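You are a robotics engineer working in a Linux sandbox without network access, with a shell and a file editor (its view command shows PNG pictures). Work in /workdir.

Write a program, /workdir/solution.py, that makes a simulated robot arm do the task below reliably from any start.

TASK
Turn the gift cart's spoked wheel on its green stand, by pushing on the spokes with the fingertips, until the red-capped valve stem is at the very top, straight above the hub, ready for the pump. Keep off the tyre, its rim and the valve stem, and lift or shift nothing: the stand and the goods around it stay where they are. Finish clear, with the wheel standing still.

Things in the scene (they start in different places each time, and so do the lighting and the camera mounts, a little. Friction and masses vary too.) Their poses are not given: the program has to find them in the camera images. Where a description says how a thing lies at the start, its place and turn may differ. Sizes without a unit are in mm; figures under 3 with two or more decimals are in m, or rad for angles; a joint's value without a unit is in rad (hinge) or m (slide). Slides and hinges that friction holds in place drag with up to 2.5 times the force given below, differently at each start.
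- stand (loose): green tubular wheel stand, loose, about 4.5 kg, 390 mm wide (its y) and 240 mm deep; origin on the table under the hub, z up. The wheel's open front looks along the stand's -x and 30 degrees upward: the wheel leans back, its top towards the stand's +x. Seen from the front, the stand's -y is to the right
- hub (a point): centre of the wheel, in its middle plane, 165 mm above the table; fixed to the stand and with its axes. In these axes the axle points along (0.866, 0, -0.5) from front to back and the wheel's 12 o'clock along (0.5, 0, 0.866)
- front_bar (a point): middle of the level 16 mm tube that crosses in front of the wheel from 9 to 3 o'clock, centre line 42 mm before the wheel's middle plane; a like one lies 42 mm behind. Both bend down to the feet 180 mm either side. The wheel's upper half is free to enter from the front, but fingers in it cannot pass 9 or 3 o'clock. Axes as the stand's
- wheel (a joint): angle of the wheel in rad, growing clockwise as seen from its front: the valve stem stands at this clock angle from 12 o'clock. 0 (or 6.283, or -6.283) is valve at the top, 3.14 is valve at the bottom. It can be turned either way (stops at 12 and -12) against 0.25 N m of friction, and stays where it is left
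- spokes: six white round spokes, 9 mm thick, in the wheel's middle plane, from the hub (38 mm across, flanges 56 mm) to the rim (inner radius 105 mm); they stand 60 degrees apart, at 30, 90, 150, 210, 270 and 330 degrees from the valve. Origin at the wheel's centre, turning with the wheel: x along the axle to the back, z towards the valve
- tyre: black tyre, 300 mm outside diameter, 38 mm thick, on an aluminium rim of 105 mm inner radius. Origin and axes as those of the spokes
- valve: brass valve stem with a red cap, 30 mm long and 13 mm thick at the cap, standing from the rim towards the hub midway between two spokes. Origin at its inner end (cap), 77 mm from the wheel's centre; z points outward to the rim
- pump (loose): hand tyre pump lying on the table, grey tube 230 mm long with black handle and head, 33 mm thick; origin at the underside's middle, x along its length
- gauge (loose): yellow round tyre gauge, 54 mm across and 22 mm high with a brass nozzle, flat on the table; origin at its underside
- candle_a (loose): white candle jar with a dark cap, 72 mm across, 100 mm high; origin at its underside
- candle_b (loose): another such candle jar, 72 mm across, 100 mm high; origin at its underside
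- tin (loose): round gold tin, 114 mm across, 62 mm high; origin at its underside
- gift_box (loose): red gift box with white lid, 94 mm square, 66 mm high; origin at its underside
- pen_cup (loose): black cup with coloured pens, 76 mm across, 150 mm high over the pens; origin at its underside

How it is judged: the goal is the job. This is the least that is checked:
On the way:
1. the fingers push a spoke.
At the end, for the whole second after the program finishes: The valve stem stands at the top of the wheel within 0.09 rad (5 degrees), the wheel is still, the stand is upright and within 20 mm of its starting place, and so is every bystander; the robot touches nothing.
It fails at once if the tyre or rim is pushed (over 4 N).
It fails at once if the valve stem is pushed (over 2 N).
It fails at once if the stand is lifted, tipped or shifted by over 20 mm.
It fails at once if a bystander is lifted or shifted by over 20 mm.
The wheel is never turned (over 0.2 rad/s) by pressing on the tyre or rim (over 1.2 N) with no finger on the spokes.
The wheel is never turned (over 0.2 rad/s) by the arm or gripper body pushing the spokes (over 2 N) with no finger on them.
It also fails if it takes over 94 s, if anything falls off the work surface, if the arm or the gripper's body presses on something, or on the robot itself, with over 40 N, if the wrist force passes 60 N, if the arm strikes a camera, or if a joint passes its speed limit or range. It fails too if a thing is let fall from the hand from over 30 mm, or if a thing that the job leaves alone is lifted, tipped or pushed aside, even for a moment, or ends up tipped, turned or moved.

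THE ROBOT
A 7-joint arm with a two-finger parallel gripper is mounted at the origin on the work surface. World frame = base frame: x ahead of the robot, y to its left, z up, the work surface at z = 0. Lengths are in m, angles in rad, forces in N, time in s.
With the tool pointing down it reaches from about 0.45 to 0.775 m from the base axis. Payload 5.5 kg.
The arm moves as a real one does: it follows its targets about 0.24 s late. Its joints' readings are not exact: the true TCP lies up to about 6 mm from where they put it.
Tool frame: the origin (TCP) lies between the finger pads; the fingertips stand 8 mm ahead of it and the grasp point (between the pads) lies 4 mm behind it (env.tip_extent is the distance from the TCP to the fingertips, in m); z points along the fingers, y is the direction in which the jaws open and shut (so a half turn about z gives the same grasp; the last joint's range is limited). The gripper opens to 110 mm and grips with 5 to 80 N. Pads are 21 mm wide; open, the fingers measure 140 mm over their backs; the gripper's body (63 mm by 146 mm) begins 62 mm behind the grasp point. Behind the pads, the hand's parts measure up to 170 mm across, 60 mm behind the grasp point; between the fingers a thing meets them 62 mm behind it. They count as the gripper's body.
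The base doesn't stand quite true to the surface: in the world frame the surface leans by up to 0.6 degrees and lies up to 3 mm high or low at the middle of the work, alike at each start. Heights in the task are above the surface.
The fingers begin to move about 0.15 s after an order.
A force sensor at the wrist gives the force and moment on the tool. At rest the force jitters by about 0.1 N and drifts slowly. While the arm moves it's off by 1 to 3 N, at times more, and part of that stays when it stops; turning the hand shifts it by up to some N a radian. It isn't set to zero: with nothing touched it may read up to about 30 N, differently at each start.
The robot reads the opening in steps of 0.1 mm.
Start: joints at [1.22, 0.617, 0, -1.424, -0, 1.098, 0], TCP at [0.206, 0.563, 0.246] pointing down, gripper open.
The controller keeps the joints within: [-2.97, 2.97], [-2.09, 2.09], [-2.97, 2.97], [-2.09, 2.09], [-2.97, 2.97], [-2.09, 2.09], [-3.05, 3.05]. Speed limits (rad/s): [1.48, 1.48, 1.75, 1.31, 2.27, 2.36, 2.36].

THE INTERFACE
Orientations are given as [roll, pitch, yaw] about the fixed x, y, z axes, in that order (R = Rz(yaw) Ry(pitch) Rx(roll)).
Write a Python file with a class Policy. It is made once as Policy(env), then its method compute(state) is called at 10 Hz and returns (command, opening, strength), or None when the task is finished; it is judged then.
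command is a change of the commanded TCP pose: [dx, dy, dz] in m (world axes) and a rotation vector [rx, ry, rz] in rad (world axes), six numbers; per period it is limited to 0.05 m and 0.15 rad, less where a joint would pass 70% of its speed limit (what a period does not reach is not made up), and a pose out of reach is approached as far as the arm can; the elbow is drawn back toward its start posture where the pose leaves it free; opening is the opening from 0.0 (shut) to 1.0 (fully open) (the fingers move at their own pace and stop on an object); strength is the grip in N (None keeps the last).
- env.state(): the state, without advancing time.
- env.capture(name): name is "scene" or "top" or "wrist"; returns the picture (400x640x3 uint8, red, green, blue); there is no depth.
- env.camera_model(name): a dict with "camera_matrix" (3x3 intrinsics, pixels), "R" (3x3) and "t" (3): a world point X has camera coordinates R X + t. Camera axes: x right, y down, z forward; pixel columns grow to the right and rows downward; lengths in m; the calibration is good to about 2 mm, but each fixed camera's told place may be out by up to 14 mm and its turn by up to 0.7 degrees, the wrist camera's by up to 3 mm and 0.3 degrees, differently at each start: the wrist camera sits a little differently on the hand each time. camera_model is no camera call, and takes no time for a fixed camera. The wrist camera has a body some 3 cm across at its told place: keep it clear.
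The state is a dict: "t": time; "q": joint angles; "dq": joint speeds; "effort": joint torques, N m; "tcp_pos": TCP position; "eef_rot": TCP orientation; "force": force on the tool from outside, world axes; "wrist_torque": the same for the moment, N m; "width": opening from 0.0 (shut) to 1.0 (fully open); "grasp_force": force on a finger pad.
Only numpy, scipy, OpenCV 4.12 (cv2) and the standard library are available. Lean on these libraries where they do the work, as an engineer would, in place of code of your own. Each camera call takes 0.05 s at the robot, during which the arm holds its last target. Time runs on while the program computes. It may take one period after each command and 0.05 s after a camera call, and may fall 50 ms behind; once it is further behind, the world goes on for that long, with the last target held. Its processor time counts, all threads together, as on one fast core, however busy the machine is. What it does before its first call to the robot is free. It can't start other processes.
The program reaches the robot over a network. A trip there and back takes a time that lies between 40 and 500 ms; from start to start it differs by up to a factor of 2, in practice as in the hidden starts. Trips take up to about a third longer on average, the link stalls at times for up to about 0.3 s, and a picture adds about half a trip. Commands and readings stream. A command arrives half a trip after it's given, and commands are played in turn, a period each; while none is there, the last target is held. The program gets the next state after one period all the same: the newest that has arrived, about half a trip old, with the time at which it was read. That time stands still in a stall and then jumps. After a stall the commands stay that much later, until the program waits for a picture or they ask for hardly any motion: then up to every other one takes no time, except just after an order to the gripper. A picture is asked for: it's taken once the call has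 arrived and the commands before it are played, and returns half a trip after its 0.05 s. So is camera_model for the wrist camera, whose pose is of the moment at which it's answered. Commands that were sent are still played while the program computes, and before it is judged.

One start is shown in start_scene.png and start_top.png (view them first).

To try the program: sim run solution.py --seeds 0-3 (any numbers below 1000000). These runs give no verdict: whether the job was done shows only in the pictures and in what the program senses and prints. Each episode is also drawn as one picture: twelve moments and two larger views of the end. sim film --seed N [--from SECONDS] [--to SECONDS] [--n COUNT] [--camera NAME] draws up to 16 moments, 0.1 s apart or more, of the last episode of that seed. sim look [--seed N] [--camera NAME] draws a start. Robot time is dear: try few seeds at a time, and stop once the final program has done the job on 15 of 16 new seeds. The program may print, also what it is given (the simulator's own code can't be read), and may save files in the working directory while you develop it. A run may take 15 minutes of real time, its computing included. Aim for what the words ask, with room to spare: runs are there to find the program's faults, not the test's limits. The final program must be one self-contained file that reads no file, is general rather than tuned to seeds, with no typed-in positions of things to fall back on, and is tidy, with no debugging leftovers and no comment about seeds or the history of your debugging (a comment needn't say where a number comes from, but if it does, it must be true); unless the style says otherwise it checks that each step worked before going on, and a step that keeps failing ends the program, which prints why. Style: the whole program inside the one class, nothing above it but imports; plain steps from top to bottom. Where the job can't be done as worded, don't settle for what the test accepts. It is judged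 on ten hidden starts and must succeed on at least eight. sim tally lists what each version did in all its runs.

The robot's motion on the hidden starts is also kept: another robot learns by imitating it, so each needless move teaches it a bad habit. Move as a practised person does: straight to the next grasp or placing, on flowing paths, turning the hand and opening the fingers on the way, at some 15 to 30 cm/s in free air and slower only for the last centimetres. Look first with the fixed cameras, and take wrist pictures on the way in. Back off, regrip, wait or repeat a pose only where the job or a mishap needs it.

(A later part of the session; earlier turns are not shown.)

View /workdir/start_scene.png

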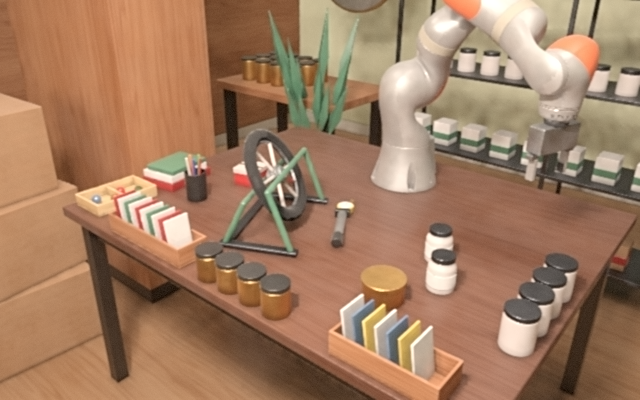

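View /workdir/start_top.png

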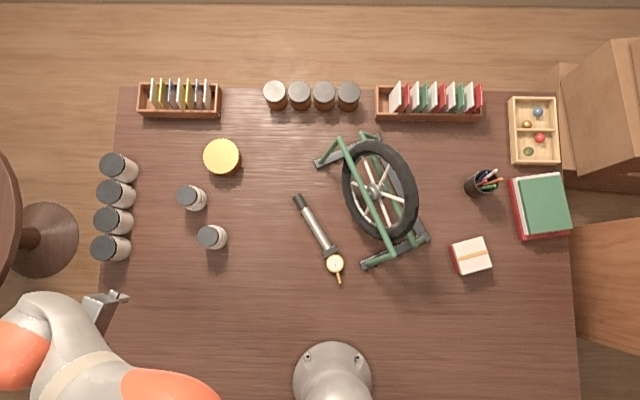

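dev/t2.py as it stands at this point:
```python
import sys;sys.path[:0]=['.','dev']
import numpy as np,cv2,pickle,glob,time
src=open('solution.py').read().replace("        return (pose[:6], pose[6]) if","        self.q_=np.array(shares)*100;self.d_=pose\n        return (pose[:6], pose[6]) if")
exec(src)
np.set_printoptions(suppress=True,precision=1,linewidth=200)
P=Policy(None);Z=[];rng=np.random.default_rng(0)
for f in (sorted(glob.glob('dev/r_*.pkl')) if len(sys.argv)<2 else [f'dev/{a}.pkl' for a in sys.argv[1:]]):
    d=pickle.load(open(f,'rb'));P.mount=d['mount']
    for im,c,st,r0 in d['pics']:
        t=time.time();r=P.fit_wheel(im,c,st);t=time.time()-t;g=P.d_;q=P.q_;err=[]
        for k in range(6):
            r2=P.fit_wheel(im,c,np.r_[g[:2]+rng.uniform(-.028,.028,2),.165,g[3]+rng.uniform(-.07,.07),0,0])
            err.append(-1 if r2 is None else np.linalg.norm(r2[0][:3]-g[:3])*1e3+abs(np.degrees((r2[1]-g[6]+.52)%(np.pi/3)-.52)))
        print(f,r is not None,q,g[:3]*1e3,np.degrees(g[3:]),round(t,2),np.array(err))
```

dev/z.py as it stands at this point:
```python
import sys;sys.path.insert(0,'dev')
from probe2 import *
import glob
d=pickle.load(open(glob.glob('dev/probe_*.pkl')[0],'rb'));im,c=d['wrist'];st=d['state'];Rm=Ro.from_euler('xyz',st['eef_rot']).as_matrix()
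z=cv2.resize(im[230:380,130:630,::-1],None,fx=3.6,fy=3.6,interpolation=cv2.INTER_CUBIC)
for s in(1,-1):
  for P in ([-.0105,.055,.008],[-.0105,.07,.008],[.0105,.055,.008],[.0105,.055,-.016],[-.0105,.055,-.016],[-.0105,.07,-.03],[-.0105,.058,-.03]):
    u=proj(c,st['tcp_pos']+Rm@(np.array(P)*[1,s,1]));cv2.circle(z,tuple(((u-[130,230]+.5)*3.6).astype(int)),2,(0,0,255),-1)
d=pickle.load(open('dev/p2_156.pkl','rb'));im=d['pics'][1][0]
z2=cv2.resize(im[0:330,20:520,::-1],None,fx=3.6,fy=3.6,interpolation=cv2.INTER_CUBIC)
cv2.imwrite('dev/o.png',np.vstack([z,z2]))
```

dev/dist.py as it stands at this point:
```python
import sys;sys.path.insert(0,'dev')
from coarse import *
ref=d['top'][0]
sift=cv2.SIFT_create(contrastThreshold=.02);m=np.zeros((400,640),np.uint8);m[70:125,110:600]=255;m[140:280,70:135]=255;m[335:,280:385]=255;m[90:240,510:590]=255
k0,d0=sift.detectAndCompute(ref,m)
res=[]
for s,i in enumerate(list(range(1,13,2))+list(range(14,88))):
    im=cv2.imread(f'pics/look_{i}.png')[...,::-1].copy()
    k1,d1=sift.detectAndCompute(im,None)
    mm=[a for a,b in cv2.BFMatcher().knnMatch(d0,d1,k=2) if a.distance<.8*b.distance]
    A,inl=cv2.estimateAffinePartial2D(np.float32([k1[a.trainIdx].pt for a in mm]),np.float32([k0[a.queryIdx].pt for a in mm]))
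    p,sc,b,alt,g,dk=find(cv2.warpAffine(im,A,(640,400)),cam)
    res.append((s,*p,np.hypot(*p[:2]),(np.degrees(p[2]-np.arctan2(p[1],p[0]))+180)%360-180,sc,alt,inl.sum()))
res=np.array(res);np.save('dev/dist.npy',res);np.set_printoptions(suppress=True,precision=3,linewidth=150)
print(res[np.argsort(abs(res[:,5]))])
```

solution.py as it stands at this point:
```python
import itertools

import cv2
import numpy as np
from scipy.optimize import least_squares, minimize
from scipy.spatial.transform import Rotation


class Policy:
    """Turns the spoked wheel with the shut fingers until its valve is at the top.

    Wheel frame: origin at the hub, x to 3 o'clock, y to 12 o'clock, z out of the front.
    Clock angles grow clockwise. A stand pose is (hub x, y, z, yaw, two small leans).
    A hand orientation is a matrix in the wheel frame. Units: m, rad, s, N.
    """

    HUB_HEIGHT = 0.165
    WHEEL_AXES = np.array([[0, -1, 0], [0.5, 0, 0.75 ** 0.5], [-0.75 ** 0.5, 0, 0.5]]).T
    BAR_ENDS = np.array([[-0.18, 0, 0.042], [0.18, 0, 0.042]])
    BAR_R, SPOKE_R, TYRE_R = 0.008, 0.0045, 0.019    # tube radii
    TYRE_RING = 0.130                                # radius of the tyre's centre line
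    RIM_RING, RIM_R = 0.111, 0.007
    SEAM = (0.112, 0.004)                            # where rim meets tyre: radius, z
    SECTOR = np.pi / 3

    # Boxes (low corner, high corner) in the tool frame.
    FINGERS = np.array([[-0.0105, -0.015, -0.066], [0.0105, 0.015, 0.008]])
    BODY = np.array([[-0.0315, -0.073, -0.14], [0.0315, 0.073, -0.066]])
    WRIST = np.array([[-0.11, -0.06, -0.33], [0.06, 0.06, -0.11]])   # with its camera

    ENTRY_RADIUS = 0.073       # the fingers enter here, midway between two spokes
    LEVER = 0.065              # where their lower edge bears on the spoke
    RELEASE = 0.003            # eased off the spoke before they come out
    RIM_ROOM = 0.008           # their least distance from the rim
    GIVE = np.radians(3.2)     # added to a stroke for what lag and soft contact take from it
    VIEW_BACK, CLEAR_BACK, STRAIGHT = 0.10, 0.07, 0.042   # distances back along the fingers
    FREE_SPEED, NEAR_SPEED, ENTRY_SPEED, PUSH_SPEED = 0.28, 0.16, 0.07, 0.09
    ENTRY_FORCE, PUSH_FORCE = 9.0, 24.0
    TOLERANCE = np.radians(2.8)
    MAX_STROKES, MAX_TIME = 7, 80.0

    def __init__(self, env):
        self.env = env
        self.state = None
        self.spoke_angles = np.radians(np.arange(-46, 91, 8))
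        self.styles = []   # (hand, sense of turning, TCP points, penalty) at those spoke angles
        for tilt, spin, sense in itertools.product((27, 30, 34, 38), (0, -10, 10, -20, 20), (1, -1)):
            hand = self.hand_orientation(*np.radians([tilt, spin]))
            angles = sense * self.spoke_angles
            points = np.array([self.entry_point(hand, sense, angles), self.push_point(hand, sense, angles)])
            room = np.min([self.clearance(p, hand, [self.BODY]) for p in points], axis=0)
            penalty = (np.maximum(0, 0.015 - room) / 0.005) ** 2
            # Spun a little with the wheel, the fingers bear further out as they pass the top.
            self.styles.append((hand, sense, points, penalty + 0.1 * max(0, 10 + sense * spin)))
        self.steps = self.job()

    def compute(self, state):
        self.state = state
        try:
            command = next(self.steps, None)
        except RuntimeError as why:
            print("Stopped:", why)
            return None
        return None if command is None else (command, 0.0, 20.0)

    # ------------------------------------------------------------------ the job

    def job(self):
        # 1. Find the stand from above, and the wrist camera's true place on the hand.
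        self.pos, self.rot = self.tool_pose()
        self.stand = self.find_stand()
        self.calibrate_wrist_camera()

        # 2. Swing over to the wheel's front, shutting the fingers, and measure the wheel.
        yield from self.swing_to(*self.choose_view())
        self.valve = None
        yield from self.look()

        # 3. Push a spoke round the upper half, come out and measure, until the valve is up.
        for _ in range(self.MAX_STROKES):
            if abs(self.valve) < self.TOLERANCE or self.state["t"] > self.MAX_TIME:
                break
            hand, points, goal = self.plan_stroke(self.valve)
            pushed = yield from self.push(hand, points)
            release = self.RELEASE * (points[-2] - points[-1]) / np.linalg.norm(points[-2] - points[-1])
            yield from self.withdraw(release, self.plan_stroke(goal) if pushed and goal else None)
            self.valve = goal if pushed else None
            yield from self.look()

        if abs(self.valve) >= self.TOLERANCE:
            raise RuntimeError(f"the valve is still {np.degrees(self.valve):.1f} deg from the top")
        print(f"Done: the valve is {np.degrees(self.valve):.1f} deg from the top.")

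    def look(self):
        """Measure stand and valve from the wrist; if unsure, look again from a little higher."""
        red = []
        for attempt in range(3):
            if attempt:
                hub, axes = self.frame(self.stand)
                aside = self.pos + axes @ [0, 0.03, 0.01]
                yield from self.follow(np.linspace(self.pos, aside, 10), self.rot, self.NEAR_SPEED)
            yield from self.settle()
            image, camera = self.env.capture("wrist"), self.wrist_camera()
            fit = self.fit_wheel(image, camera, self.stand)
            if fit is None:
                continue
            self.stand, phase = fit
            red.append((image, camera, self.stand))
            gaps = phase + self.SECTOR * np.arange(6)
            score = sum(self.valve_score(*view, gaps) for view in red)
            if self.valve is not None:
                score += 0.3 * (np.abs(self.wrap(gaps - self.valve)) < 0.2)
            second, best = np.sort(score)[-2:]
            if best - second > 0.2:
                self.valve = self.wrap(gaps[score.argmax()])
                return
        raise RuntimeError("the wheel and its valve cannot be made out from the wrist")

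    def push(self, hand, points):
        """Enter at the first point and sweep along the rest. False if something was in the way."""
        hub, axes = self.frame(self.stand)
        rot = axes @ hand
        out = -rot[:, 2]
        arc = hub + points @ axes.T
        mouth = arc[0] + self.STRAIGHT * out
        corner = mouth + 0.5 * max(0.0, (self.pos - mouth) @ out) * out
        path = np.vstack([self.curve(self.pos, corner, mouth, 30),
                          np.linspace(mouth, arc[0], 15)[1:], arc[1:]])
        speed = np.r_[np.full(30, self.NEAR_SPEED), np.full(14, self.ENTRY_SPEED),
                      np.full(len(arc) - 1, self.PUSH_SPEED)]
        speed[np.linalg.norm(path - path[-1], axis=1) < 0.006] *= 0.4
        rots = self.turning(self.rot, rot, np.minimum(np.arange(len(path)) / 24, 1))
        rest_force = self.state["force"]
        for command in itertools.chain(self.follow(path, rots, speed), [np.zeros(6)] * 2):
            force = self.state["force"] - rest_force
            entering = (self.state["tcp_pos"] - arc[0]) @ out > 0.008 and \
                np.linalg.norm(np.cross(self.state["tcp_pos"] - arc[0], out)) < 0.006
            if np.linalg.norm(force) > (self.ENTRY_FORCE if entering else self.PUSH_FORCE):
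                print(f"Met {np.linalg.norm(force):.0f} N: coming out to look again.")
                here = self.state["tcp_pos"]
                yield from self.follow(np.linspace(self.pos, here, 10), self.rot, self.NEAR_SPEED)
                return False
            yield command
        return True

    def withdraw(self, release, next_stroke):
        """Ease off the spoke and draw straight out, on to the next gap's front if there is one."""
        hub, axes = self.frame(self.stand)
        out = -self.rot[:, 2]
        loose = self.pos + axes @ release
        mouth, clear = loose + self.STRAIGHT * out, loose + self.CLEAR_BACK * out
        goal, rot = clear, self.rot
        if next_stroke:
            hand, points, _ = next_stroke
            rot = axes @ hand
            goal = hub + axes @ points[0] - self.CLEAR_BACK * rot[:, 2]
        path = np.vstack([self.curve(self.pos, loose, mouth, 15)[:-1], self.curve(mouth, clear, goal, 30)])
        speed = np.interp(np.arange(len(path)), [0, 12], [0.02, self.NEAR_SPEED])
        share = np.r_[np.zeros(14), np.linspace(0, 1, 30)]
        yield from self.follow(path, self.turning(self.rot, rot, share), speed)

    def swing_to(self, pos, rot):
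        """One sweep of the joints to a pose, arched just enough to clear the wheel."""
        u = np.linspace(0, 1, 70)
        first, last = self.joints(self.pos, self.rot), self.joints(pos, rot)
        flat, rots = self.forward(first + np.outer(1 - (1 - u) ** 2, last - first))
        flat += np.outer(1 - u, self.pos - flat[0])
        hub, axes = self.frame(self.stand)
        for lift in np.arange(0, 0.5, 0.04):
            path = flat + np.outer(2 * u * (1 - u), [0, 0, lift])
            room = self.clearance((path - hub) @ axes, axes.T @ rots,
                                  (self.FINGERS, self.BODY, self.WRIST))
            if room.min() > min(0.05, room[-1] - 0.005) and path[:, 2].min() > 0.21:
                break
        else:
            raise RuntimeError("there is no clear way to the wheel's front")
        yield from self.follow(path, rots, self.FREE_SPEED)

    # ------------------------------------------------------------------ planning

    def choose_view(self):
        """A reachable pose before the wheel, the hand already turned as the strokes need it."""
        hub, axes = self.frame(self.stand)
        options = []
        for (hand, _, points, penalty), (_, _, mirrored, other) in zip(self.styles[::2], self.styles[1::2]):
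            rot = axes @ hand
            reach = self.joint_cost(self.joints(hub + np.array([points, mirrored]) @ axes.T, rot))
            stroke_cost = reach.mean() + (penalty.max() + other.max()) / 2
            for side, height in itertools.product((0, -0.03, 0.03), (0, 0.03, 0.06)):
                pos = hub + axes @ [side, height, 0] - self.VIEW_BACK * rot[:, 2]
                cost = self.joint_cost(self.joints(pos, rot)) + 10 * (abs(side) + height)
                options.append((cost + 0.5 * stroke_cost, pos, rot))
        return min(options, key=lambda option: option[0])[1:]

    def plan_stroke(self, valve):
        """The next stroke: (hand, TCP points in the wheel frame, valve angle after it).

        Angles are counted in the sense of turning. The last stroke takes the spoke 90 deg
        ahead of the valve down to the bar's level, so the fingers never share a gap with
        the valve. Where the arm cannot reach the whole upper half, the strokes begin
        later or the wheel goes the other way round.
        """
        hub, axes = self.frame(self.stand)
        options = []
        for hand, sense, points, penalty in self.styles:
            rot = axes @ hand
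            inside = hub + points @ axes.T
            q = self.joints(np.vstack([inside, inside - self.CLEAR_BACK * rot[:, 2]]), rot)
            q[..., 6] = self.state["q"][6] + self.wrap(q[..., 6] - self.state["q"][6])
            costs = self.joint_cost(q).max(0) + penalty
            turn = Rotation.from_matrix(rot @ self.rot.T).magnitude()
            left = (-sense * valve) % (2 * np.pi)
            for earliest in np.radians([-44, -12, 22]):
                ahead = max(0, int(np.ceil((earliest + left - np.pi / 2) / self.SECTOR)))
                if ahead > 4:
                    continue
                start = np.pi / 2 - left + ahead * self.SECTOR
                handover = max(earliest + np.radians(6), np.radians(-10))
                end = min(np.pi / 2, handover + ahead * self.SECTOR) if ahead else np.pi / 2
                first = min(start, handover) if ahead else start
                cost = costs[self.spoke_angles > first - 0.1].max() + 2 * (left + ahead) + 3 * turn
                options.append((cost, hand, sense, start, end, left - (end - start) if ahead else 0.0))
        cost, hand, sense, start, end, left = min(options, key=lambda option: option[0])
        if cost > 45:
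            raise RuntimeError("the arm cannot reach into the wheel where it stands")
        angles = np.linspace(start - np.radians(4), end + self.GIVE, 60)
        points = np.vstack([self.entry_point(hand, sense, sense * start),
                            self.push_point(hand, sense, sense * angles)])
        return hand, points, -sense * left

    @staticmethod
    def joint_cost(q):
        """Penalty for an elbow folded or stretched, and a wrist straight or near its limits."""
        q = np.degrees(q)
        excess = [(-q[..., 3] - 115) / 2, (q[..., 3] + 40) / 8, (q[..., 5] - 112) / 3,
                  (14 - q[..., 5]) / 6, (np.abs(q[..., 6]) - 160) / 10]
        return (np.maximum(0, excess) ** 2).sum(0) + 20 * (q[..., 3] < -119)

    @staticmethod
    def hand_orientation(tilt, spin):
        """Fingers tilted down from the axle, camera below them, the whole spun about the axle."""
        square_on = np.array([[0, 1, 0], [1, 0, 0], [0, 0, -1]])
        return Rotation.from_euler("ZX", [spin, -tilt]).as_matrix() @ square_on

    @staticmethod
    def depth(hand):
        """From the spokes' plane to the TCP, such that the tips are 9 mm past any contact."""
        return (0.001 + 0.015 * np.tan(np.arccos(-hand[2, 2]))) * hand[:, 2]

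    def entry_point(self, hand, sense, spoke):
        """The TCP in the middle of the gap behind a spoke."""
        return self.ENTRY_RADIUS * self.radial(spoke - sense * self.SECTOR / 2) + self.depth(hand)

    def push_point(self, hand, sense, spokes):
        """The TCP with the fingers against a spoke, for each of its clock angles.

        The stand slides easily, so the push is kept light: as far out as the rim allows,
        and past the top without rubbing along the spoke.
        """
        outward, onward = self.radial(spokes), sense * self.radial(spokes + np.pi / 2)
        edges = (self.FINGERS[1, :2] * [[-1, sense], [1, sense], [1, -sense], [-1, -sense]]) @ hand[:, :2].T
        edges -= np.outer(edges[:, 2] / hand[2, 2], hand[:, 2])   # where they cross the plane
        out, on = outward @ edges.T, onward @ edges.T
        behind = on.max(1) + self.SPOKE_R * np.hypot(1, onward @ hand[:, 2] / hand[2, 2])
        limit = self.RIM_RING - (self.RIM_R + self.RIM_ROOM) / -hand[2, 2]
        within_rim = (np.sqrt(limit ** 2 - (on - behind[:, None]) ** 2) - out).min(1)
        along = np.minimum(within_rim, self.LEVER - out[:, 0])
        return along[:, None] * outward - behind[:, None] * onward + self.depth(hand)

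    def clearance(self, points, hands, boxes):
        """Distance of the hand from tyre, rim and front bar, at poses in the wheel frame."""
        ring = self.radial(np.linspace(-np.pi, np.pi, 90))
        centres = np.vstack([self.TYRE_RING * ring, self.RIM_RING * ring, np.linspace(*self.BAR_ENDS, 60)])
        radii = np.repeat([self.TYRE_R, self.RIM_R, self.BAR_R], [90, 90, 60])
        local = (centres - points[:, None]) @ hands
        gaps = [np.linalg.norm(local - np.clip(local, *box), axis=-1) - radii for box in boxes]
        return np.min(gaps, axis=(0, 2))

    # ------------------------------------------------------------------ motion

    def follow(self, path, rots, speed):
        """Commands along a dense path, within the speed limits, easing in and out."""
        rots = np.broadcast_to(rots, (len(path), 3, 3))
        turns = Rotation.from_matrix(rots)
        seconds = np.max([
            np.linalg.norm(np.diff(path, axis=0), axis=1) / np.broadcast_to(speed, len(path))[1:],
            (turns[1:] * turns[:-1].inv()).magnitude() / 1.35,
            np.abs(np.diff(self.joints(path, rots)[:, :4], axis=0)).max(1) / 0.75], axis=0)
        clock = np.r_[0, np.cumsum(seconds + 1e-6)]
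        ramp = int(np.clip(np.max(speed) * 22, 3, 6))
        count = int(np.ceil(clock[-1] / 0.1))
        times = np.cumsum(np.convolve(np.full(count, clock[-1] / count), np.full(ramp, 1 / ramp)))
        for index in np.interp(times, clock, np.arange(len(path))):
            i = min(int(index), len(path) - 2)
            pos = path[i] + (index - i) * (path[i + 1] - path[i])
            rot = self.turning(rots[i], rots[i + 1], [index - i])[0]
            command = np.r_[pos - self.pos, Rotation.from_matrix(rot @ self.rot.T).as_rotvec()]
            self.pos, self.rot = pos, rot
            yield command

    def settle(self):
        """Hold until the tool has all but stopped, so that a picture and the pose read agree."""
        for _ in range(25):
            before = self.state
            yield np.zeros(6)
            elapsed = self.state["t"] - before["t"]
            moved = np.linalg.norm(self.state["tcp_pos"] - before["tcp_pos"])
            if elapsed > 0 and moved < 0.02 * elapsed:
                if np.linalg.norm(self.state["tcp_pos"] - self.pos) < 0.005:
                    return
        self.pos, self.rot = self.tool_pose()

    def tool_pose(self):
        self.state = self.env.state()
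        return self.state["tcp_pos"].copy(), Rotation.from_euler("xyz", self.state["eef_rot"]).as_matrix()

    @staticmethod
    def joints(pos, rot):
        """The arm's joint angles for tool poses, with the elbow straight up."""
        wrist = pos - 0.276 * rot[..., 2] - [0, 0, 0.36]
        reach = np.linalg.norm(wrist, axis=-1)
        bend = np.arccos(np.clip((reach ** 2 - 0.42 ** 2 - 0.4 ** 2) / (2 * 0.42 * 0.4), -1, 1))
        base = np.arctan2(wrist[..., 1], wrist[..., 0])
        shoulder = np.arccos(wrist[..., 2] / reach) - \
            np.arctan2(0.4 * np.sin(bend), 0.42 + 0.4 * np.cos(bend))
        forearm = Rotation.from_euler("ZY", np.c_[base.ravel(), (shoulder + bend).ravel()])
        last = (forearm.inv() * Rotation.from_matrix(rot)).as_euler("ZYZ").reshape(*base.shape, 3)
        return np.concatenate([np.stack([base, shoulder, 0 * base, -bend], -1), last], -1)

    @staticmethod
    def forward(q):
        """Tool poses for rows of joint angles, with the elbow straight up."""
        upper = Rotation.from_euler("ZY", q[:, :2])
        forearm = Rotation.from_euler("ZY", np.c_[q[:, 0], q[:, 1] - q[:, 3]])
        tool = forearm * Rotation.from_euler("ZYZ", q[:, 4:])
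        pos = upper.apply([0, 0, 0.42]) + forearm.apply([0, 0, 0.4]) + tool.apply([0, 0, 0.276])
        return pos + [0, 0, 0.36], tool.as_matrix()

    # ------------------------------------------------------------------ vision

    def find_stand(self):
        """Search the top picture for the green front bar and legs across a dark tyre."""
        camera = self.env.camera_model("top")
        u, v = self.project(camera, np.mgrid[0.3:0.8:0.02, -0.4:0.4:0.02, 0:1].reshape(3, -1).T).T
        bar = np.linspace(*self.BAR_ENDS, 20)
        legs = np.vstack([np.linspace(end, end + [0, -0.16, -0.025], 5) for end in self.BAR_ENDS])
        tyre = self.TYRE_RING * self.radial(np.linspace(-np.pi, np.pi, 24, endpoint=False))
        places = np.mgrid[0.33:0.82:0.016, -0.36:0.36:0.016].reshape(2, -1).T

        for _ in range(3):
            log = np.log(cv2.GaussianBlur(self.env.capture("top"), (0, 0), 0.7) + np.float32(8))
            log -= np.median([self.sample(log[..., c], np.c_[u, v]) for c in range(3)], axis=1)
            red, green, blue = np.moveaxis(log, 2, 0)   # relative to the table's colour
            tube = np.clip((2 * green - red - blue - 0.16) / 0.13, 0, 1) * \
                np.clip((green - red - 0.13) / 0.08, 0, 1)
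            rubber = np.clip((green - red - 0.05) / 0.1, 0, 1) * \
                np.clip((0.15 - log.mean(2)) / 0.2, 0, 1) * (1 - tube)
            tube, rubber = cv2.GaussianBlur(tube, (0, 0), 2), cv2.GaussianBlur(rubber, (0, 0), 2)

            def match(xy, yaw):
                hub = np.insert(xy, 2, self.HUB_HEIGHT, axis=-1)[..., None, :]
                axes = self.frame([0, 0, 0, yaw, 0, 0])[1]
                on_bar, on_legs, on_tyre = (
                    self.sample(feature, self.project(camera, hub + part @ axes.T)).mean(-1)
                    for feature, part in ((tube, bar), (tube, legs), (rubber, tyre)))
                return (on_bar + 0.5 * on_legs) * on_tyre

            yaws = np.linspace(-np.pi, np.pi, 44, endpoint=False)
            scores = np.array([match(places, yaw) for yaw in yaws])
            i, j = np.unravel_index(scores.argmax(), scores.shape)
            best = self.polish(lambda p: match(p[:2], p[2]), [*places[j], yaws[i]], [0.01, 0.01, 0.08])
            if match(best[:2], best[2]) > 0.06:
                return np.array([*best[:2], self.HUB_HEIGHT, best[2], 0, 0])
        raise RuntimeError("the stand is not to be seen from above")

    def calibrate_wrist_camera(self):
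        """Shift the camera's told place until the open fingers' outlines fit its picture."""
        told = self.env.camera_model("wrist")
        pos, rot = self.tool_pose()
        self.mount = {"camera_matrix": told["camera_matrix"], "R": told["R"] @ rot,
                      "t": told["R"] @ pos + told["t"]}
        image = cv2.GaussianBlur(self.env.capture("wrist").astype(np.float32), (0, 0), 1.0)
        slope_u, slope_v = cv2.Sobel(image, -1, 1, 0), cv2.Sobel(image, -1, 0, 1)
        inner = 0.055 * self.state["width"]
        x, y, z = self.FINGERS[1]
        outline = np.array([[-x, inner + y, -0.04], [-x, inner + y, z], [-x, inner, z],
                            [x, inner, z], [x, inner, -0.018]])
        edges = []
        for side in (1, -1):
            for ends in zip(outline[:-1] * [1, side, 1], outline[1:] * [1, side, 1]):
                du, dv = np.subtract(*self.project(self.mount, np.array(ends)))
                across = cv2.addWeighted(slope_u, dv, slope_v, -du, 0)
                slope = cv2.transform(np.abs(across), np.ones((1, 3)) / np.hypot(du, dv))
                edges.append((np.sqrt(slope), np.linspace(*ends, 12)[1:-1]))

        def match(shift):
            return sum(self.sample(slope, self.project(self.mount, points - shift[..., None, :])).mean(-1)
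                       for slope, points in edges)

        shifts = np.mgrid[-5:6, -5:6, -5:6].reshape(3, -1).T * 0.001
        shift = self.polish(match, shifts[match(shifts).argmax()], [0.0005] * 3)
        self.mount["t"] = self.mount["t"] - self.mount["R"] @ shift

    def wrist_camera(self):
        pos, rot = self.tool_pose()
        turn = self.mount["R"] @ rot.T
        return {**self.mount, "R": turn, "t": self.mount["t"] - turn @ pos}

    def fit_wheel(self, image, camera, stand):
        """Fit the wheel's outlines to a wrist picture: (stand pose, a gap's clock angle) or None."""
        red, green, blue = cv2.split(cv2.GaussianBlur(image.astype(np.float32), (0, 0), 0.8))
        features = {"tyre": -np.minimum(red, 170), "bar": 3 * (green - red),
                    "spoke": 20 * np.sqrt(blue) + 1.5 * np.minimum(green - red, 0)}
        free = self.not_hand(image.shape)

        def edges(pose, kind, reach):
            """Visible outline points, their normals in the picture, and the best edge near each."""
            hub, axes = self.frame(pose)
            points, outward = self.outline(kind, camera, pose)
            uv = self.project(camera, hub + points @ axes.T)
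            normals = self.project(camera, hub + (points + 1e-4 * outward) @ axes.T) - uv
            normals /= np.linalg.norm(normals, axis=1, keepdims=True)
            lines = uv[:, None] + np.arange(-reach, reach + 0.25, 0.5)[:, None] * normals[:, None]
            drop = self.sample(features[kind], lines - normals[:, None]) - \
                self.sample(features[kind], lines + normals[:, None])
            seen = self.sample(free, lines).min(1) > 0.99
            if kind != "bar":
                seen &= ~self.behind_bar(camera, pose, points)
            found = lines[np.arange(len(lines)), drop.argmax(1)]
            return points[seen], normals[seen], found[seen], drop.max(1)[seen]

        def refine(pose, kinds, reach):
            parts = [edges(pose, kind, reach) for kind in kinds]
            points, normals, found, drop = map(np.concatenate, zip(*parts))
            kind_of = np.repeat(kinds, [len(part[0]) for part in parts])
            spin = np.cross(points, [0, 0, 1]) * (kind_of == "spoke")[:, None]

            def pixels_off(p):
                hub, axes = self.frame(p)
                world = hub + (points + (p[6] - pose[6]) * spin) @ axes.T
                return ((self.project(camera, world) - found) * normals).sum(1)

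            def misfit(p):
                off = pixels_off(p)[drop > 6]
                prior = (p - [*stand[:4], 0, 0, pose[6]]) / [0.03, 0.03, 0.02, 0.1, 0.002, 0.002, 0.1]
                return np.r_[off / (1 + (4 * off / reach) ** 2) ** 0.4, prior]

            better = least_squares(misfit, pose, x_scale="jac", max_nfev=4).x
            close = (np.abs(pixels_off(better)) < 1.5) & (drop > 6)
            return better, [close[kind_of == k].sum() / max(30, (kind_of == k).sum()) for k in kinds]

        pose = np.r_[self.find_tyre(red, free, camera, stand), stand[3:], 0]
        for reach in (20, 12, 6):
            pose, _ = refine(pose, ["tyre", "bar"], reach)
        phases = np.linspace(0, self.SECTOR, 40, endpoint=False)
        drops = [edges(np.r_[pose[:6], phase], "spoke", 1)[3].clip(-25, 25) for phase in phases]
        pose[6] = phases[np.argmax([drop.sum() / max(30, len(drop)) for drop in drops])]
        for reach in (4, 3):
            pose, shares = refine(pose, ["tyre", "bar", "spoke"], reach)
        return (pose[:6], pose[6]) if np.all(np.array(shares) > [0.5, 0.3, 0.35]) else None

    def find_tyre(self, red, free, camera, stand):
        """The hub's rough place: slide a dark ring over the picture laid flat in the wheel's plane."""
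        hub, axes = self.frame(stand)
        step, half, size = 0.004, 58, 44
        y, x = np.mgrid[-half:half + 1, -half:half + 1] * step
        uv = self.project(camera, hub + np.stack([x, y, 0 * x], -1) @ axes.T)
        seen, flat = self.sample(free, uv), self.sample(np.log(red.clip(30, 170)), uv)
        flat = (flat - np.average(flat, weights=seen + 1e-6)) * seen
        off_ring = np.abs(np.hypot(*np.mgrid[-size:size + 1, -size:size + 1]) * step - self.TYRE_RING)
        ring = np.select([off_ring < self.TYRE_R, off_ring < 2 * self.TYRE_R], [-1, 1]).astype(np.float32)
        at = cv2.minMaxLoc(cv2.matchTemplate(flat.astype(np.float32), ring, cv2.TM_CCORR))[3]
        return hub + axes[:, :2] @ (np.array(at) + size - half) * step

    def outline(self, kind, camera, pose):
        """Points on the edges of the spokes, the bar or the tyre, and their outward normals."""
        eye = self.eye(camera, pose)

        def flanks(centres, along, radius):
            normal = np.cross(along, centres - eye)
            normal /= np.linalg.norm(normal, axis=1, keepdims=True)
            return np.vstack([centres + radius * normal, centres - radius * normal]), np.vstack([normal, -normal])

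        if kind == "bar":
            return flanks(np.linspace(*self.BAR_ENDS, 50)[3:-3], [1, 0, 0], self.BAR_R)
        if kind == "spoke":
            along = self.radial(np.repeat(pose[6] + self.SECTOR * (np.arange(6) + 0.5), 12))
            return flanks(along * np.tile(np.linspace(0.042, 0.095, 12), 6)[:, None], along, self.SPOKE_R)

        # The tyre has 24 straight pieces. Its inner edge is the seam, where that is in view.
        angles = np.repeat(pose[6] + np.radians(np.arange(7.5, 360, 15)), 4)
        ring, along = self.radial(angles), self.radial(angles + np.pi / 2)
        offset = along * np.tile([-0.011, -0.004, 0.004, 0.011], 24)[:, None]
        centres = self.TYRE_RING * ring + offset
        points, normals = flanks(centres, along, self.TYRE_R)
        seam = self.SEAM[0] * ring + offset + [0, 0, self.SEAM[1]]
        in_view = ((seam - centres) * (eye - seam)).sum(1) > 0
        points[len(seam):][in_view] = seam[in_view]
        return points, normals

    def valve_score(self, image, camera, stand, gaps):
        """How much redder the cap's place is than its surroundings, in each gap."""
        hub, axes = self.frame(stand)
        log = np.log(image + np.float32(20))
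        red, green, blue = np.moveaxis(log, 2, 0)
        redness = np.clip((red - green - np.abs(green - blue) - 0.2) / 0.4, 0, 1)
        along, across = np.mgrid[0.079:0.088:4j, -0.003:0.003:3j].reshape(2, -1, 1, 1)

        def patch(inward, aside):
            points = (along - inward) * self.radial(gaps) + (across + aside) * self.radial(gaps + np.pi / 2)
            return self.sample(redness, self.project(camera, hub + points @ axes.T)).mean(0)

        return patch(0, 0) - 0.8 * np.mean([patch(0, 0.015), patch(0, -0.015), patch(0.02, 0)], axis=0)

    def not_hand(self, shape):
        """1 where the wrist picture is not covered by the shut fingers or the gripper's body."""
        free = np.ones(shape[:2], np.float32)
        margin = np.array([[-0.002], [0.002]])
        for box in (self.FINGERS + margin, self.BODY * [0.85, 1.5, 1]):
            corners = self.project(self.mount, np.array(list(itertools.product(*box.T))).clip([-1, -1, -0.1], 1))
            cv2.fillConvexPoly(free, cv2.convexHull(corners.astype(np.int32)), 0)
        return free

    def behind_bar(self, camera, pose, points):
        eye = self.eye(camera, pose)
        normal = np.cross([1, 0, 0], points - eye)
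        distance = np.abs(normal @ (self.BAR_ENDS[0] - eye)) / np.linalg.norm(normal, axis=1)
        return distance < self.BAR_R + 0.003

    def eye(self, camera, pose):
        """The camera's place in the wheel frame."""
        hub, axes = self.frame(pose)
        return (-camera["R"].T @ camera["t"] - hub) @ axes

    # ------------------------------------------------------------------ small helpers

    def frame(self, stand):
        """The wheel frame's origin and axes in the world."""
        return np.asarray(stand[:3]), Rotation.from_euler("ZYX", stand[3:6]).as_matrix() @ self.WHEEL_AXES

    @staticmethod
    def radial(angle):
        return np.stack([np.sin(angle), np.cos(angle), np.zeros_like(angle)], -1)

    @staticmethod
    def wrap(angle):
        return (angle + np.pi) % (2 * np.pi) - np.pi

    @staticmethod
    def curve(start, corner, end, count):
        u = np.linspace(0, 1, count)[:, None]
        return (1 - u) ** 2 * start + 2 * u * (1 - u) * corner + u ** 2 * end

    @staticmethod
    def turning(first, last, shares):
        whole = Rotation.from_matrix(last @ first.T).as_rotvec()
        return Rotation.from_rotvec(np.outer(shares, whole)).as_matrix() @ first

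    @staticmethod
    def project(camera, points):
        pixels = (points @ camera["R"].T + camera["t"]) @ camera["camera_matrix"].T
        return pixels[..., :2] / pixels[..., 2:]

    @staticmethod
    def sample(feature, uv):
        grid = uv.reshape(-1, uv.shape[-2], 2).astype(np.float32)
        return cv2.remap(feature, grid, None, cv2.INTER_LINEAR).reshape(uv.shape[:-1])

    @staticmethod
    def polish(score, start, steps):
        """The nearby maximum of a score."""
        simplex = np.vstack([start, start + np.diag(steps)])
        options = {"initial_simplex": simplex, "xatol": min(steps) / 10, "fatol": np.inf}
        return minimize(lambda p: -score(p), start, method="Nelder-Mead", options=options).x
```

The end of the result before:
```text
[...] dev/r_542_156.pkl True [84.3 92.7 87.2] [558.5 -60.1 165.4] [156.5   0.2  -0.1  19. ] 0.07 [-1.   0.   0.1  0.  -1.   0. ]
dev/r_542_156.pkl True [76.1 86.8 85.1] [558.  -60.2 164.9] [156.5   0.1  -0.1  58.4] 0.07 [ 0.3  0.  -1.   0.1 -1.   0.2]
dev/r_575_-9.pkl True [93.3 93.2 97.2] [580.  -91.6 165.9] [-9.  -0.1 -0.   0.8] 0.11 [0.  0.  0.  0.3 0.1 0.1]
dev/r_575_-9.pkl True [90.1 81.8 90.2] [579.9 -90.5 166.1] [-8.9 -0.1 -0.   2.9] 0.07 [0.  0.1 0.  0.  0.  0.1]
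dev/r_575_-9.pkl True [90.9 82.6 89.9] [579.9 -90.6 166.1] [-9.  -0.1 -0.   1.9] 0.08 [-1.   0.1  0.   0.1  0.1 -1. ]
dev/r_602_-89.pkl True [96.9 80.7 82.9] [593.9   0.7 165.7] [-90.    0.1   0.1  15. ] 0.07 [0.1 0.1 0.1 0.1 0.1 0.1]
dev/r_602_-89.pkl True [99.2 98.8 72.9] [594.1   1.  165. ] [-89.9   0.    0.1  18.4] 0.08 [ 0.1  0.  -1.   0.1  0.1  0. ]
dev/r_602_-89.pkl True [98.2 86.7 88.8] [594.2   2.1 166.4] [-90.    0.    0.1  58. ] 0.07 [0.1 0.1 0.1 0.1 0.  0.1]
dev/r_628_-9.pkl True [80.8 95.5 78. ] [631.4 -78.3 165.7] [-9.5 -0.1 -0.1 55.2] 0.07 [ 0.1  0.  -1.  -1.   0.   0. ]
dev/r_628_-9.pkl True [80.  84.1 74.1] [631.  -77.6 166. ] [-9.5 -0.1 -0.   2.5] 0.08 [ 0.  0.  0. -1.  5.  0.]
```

```bash
cd /workdir; python3 - <<'E'
s=open('solution.py').read()
def between(a,b,new):
    global s
    i=s.index(a);j=s.index(b,i);s=s[:i]+new+s[j:]
between("    def find_tyre","    def outline",'''    def find_tyre(self, red, free, camera, stand):
        """The hub's rough place: slide a dark ring over the picture laid flat at several depths."""
        hub, axes = self.frame(stand)
        step, half, size = 0.004, 54, 42
        y, x = np.mgrid[-half:half + 1, -half:half + 1] * step
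        off_ring = np.abs(np.hypot(*np.mgrid[-size:size + 1, -size:size + 1]) * step - self.TYRE_RING)
        ring = np.select([off_ring < self.TYRE_R, off_ring < self.TYRE_R + 0.012], [-1, 1.5])
        brightness = np.log(red.clip(40, 150))
        options = []
        for depth in np.linspace(-0.036, 0.036, 10):
            uv = self.project(camera, hub + np.stack([x, y, 0 * x + depth], -1) @ axes.T)
            seen, flat = self.sample(free, uv), self.sample(brightness, uv)
            flat = (flat - np.average(flat, weights=seen * (np.hypot(x, y) < 0.17) + 1e-6)) * seen
            match = cv2.matchTemplate(flat.astype(np.float32), ring.astype(np.float32), cv2.TM_CCORR)
            _, score, _, at = cv2.minMaxLoc(match)
            options.append((score, *(np.array(at) + size - half) * step, depth))
        return hub + axes @ max(options)[1:]

''')
s=s.replace("for reach in (20, 12, 6):","for reach in (18, 12, 8, 5):")
open('solution.py','w').write(s)
E
sed -i 's/range(6)/range(16)/' dev/t2.py; OMP_NUM_THREADS=1 python3 dev/t2.py
```

```text
dev/r_495_59.pkl True [93.2 69.3 57. ] [487.7   1.  164.3] [61.   0.1 -0.1 34.3] 0.21 [0.1 0.1 0.1 0.1 0.1 0.1 0.1 0.2 0.1 0.1 0.1 0.1 0.1 0.1 0.1 0.2]
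dev/r_495_59.pkl True [85.8 78.4 68.1] [487.6   0.8 164.7] [60.7  0.1 -0.1 34.1] 0.27 [0.  0.  0.1 0.  0.  0.1 0.  0.1 0.1 0.1 0.  0.1 0.  0.1 0.  0.1]
dev/r_495_59.pkl True [87.9 81.8 67. ] [487.7   0.9 164.5] [60.7  0.  -0.1 34.1] 0.29 [0.  0.  0.1 0.  0.  0.  0.1 0.1 0.1 0.1 0.  0.1 0.1 0.1 0.1 0.1]
dev/r_495_59.pkl True [82.3 90.4 50. ] [488.3   0.5 165.1] [60.6  0.  -0.1 22.4] 0.23 [0.1 0.1 0.1 0.  0.  0.1 0.  0.1 0.1 0.1 0.  0.1 0.1 0.1 0.1 0. ]
dev/r_495_59.pkl True [74.8 49.3 81.8] [487.2   0.5 164.4] [60.8 -0.  -0.1 57.5] 0.24 [0.1 0.1 0.1 0.1 0.1 0.  0.  0.  0.  0.1 0.1 0.1 0.1 0.2 0.1 0. ]
dev/r_495_59.pkl True [76.3 86.6 72.7] [487.2   0.6 164.4] [60.7 -0.1 -0.2 57.4] 0.27 [0.  0.  0.  0.1 0.  0.  0.  0.  0.  0.  0.  0.  0.  0.  0.  0. ]
dev/r_542_156.pkl True [86.8 93.2 97.8] [558.1 -60.1 164.7] [156.5   0.2  -0.1  10. ] 0.25 [0.1 0.  0.  0.  0.1 0.  0.  0.  0.  0.1 0.  0.1 0.1 0.  0.1 0.1]
dev/r_542_156.pkl True [82.6 91.5 86.3] [558.5 -60.1 165.4] [156.5   0.2  -0.1  19. ] 0.23 [0.1 0.  0.1 0.  0.  0.1 0.  0.  0.  0.  0.1 0.  0.  0.  0.  0. ]
dev/r_542_156.pkl True [76.1 88.2 86.2] [558.  -60.2 164.9] [156.5   0.1  -0.1  58.5] 0.3 [0.1 0.1 0.1 0.  0.1 0.1 0.1 0.1 0.1 0.1 0.1 0.  0.1 0.1 0.1 0.1]
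dev/r_575_-9.pkl True [93.3 92.  98.1] [580.1 -91.7 165.9] [-8.9 -0.  -0.   0.8] 0.3 [0.  0.  0.1 0.1 0.1 0.1 0.1 0.  0.1 0.1 0.1 0.1 0.1 0.  0.1 0.1]
dev/r_575_-9.pkl True [89.3 85.2 90.2] [579.9 -90.5 166.1] [-8.9 -0.1 -0.   2.9] 0.28 [0.  0.1 0.1 0.  0.  0.  0.  0.1 0.  0.  0.1 0.1 0.1 0.  0.  0.1]
dev/r_575_-9.pkl True [90.9 82.8 89.9] [579.8 -90.7 166.1] [-8.9 -0.1 -0.   1.9] 0.24 [0.  0.  0.  0.  0.  0.1 0.1 0.1 0.  0.  0.  0.1 0.  0.1 0.1 0. ]
dev/r_602_-89.pkl True [96.2 80.7 80. ] [593.9   0.7 165.7] [-90.    0.1   0.1  15.1] 0.23 [0.1 0.1 0.1 0.1 0.1 0.1 0.  0.1 0.  0.1 0.1 0.1 0.1 0.  0.1 0.1]
dev/r_602_-89.pkl True [99.2 98.8 75.4] [594.1   1.  165. ] [-89.9   0.    0.1  18.4] 0.23 [0.  0.  0.  0.1 0.  0.  0.  0.  0.  0.  0.  0.  0.  0.  0.  0. ]
dev/r_602_-89.pkl True [98.2 85.3 88.8] [594.2   2.1 166.4] [-90.    0.    0.1  58. ] 0.28 [0.1 0.1 0.  0.1 0.  0.1 0.  0.  0.1 0.1 0.1 0.1 0.1 0.1 0.  0. ]
dev/r_628_-9.pkl True [80.8 96.6 79.3] [631.5 -78.3 165.7] [-9.5 -0.1 -0.1 55.2] 0.28 [0.  0.  0.  0.  0.  0.1 0.  0.  0.  0.  0.  0.  0.  0.  0.  0. ]
dev/r_628_-9.pkl True [80.  85.4 75. ] [631.1 -77.6 166. ] [-9.5 -0.2 -0.   2.5] 0.25 [0.  0.  0.  0.1 0.1 0.1 0.  0.  0.  0.  0.  0.1 0.  0.  0.  0. ]
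```

```bash
cd /workdir; python3 - <<'E'
s=open('solution.py').read()
def rep(a,b):
    global s
    assert s.count(a)==1,a
    s=s.replace(a,b)
def between(a,b,new):
    global s
    i=s.index(a);j=s.index(b,i);s=s[:i]+new+s[j:]
between("        # 3. Push","    def push(",'''        # 3. Push a spoke round the upper half, come out and measure, until the valve is up.
        home = self.stand[:2]
        for strokes in itertools.count():
            if np.linalg.norm(self.stand[:2] - home) > self.MAX_SHIFT:
                raise RuntimeError("the stand slides when the spokes are pushed")
            if abs(self.valve) < self.TOLERANCE:
                break
            if strokes == self.MAX_STROKES or self.state["t"] > self.MAX_TIME:
                raise RuntimeError(f"the valve is still {np.degrees(self.valve):.1f} deg from the top")
            hand, points, goal = self.plan_stroke(self.valve)
            pushed = yield from self.push(hand, points)
            yield from self.withdraw(points[-2] - points[-1], self.plan_stroke(goal) if pushed and goal else None)
            self.valve = goal if pushed else None
            yield from self.look()
        print(f"Done: the valve is {np.degrees(self.valve):.1f} deg from the top.")

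    def look(self):
        """Measure stand and valve from the wrist; if unsure, look again from a little higher."""
        views = []
        for attempt in range(3):
            if attempt:
                higher = self.pos + self.frame(self.stand)[1] @ [0, 0.03, 0.01]
                yield from self.follow(np.linspace(self.pos, higher, 10), self.rot, self.NEAR_SPEED)
            yield from self.settle()
            image = self.env.capture("wrist")
            camera = self.wrist_camera()
            fit = self.fit_wheel(image, camera, self.stand)
            if fit is None:
                continue
            self.stand, phase = fit
            views.append((image, camera, self.stand))
            gaps = phase + self.SECTOR * np.arange(6)
            # A cap that is out of sight is where it was pushed to, or else behind the bar.
            if self.valve is None:
                likely = self.behind_bar(camera, self.stand, 0.083 * self.radial(gaps))
            else:
                likely = np.abs(self.wrap(gaps - self.valve)) < 0.2
            score = 0.3 * likely + sum(self.valve_score(*view, gaps) for view in views)
            second, best = np.sort(score)[-2:]
            if best - second > 0.2:
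                self.valve = self.wrap(gaps[score.argmax()])
                return
        raise RuntimeError("the wheel and its valve cannot be made out from the wrist")

''')
between("        rest_force =","    def withdraw",'''        rest_force = self.state["force"]
        for command in itertools.chain(self.follow(path, rots, speed), [np.zeros(6)] * 2):
            yield command
            here, force = self.state["tcp_pos"], np.linalg.norm(self.state["force"] - rest_force)
            entering = (here - arc[0]) @ out > 0.008 and np.linalg.norm(np.cross(here - arc[0], out)) < 0.006
            if force > (self.ENTRY_FORCE if entering else self.PUSH_FORCE):
                print(f"Met {force:.0f} N: coming out to look again.")
                yield from self.follow(np.linspace(self.pos, here, 10), self.rot, self.NEAR_SPEED)
                return False
        return True

''')
rep("def withdraw(self, release, next_stroke):","def withdraw(self, backward, next_stroke):")
rep("loose = self.pos + axes @ release","loose = self.pos + self.RELEASE * axes @ backward / np.linalg.norm(backward)")
rep("    TOLERANCE = np.radians(2.8)\n    MAX_STROKES, MAX_TIME = 7, 80.0","    TOLERANCE = np.radians(3)\n    MAX_STROKES, MAX_TIME, MAX_SHIFT = 7, 80.0, 0.017")
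between("    def settle","    def tool_pose",'''    def settle(self):
        """Hold until the tool has all but stopped, so that a picture and the pose read agree."""
        for _ in range(20):
            before = self.state
            yield np.zeros(6)
            moved = np.linalg.norm(self.state["tcp_pos"] - before["tcp_pos"])
            slow = moved < 0.015 * (self.state["t"] - before["t"])
            pos, rot = self.tool_pose()
            if slow and np.linalg.norm(pos - self.pos) < 0.003 and np.abs(rot - self.rot).max() < 0.015:
                return
        self.pos, self.rot = pos, rot   # the arm did not get there: carry on from where it is

''')
rep('''        self.state = self.env.state()
        return self.state["tcp_pos"].copy(), Rotation''','''        return np.array(self.state["tcp_pos"]), Rotation''')
rep('''    def wrist_camera(self):
''','''    def wrist_camera(self):
        self.state = self.env.state()
''')
rep("    RIM_RING, RIM_R = 0.111, 0.007\n","    RIM_RING, RIM_R = 0.111, 0.007                   # the rim, taken as a tube too\n")
rep("        self.state = None\n","        self.state = None              # the newest reading\n        self.pos = self.rot = None     # the commanded tool pose\n        self.mount = None              # the wrist camera's model in the tool frame\n        self.stand = self.valve = None\n")
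rep("        self.valve = None\n        yield from self.look()\n\n        # 3","        yield from self.look()\n\n        # 3")
open('solution.py','w').write(s)
E
for s in 100 101 102 103 104 105 106 107; do sim look --seed $s --camera wrist; done > dev/l.txt
cat > dev/t3.py <<'E'
import sys;sys.path[:0]=['.','dev']
import numpy as np,cv2,pickle,glob
exec(open('solution.py').read().replace("            if match(best[:2], best[2]) >","            self.sc=match(best[:2],best[2]);self.alt=scores[np.cos(yaws-best[2])<.7].max();self.gr=scores.max()\n            if match(best[:2], best[2]) >"))
d=pickle.load(open(glob.glob('dev/probe_*.pkl')[0],'rb'))
class E:
    def capture(s,n): return s.im
    def camera_model(s,n): return d[n][1]
e=E();P=Policy(e);P.state=d['state'];D=np.load('dev/dist.npy');o=[]
for s,i in enumerate(list(range(1,13,2))+list(range(14,88))):
    e.im=cv2.imread(f'pics/look_{i}.png')[...,::-1].copy();p=P.find_stand();o.append((s,P.sc,P.gr/P.alt,np.degrees(P.wrap(p[3]-D[s,3]))))
o=np.array(o);np.set_printoptions(suppress=True,precision=2);print(o[o[:,1].argsort()[:4]],o[o[:,2].argsort()[:4]],o[abs(o[:,3]).argsort()[-4:]],sep='\n')
Z=[]
for l in open('dev/l.txt'):
    e.im=cv2.imread(l.split()[-1])[...,::-1].copy();P.calibrate_wrist_camera();print(-P.mount['R'].T@P.mount['t']*1e3-[-83.9,18.1,-129.6])
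    z=cv2.resize(e.im[230:370,150:610,::-1],None,fx=2,fy=2,interpolation=2)
    for s in(1,-1):
      for Q in ([-.0105,.055,.008],[-.0105,.07,.008],[.0105,.055,.008],[.0105,.055,-.018],[-.0105,.07,-.04]):
        u=P.project(P.mount,np.array(Q)*[1,s,1]);cv2.circle(z,tuple(np.rint((u-[150,230]+.5)*2-.5).astype(int).tolist()),2,(0,0,255),-1)
    Z.append(z)
cv2.imwrite('dev/o.png',np.vstack([np.hstack(Z[k:k+2]) for k in range(0,8,2)]))
E
OMP_NUM_THREADS=1 python3 dev/t3.py
```

View /workdir/dev/o.png

```text
[[ 69.     0.41   2.41  -0.59]
 [ 41.     0.42   2.65 179.63]
 [ 26.     0.44   2.85  -1.46]
 [ 58.     0.52   3.91  -1.45]]
[[40.    0.81  1.37  1.04]
 [ 9.    0.82  1.6   2.03]
 [68.    0.66  1.6   1.22]
 [33.    0.85  1.71 -1.69]]
[[ 23.     0.91   2.51  -2.34]
 [ 10.     0.69   3.7   -2.93]
 [ 42.     0.67   3.15  -5.13]
 [ 41.     0.42   2.65 179.63]]
[-1.54 -0.27  1.03]
[-0.77  0.48  1.33]
[ 1.24 -0.1  -2.23]
[-1.41  1.72  0.23]
[-1.65 -0.37  0.72]
[0.98 2.93 0.87]
[0.27 0.5  1.25]
[ 0.1   1.13 -0.73]
```

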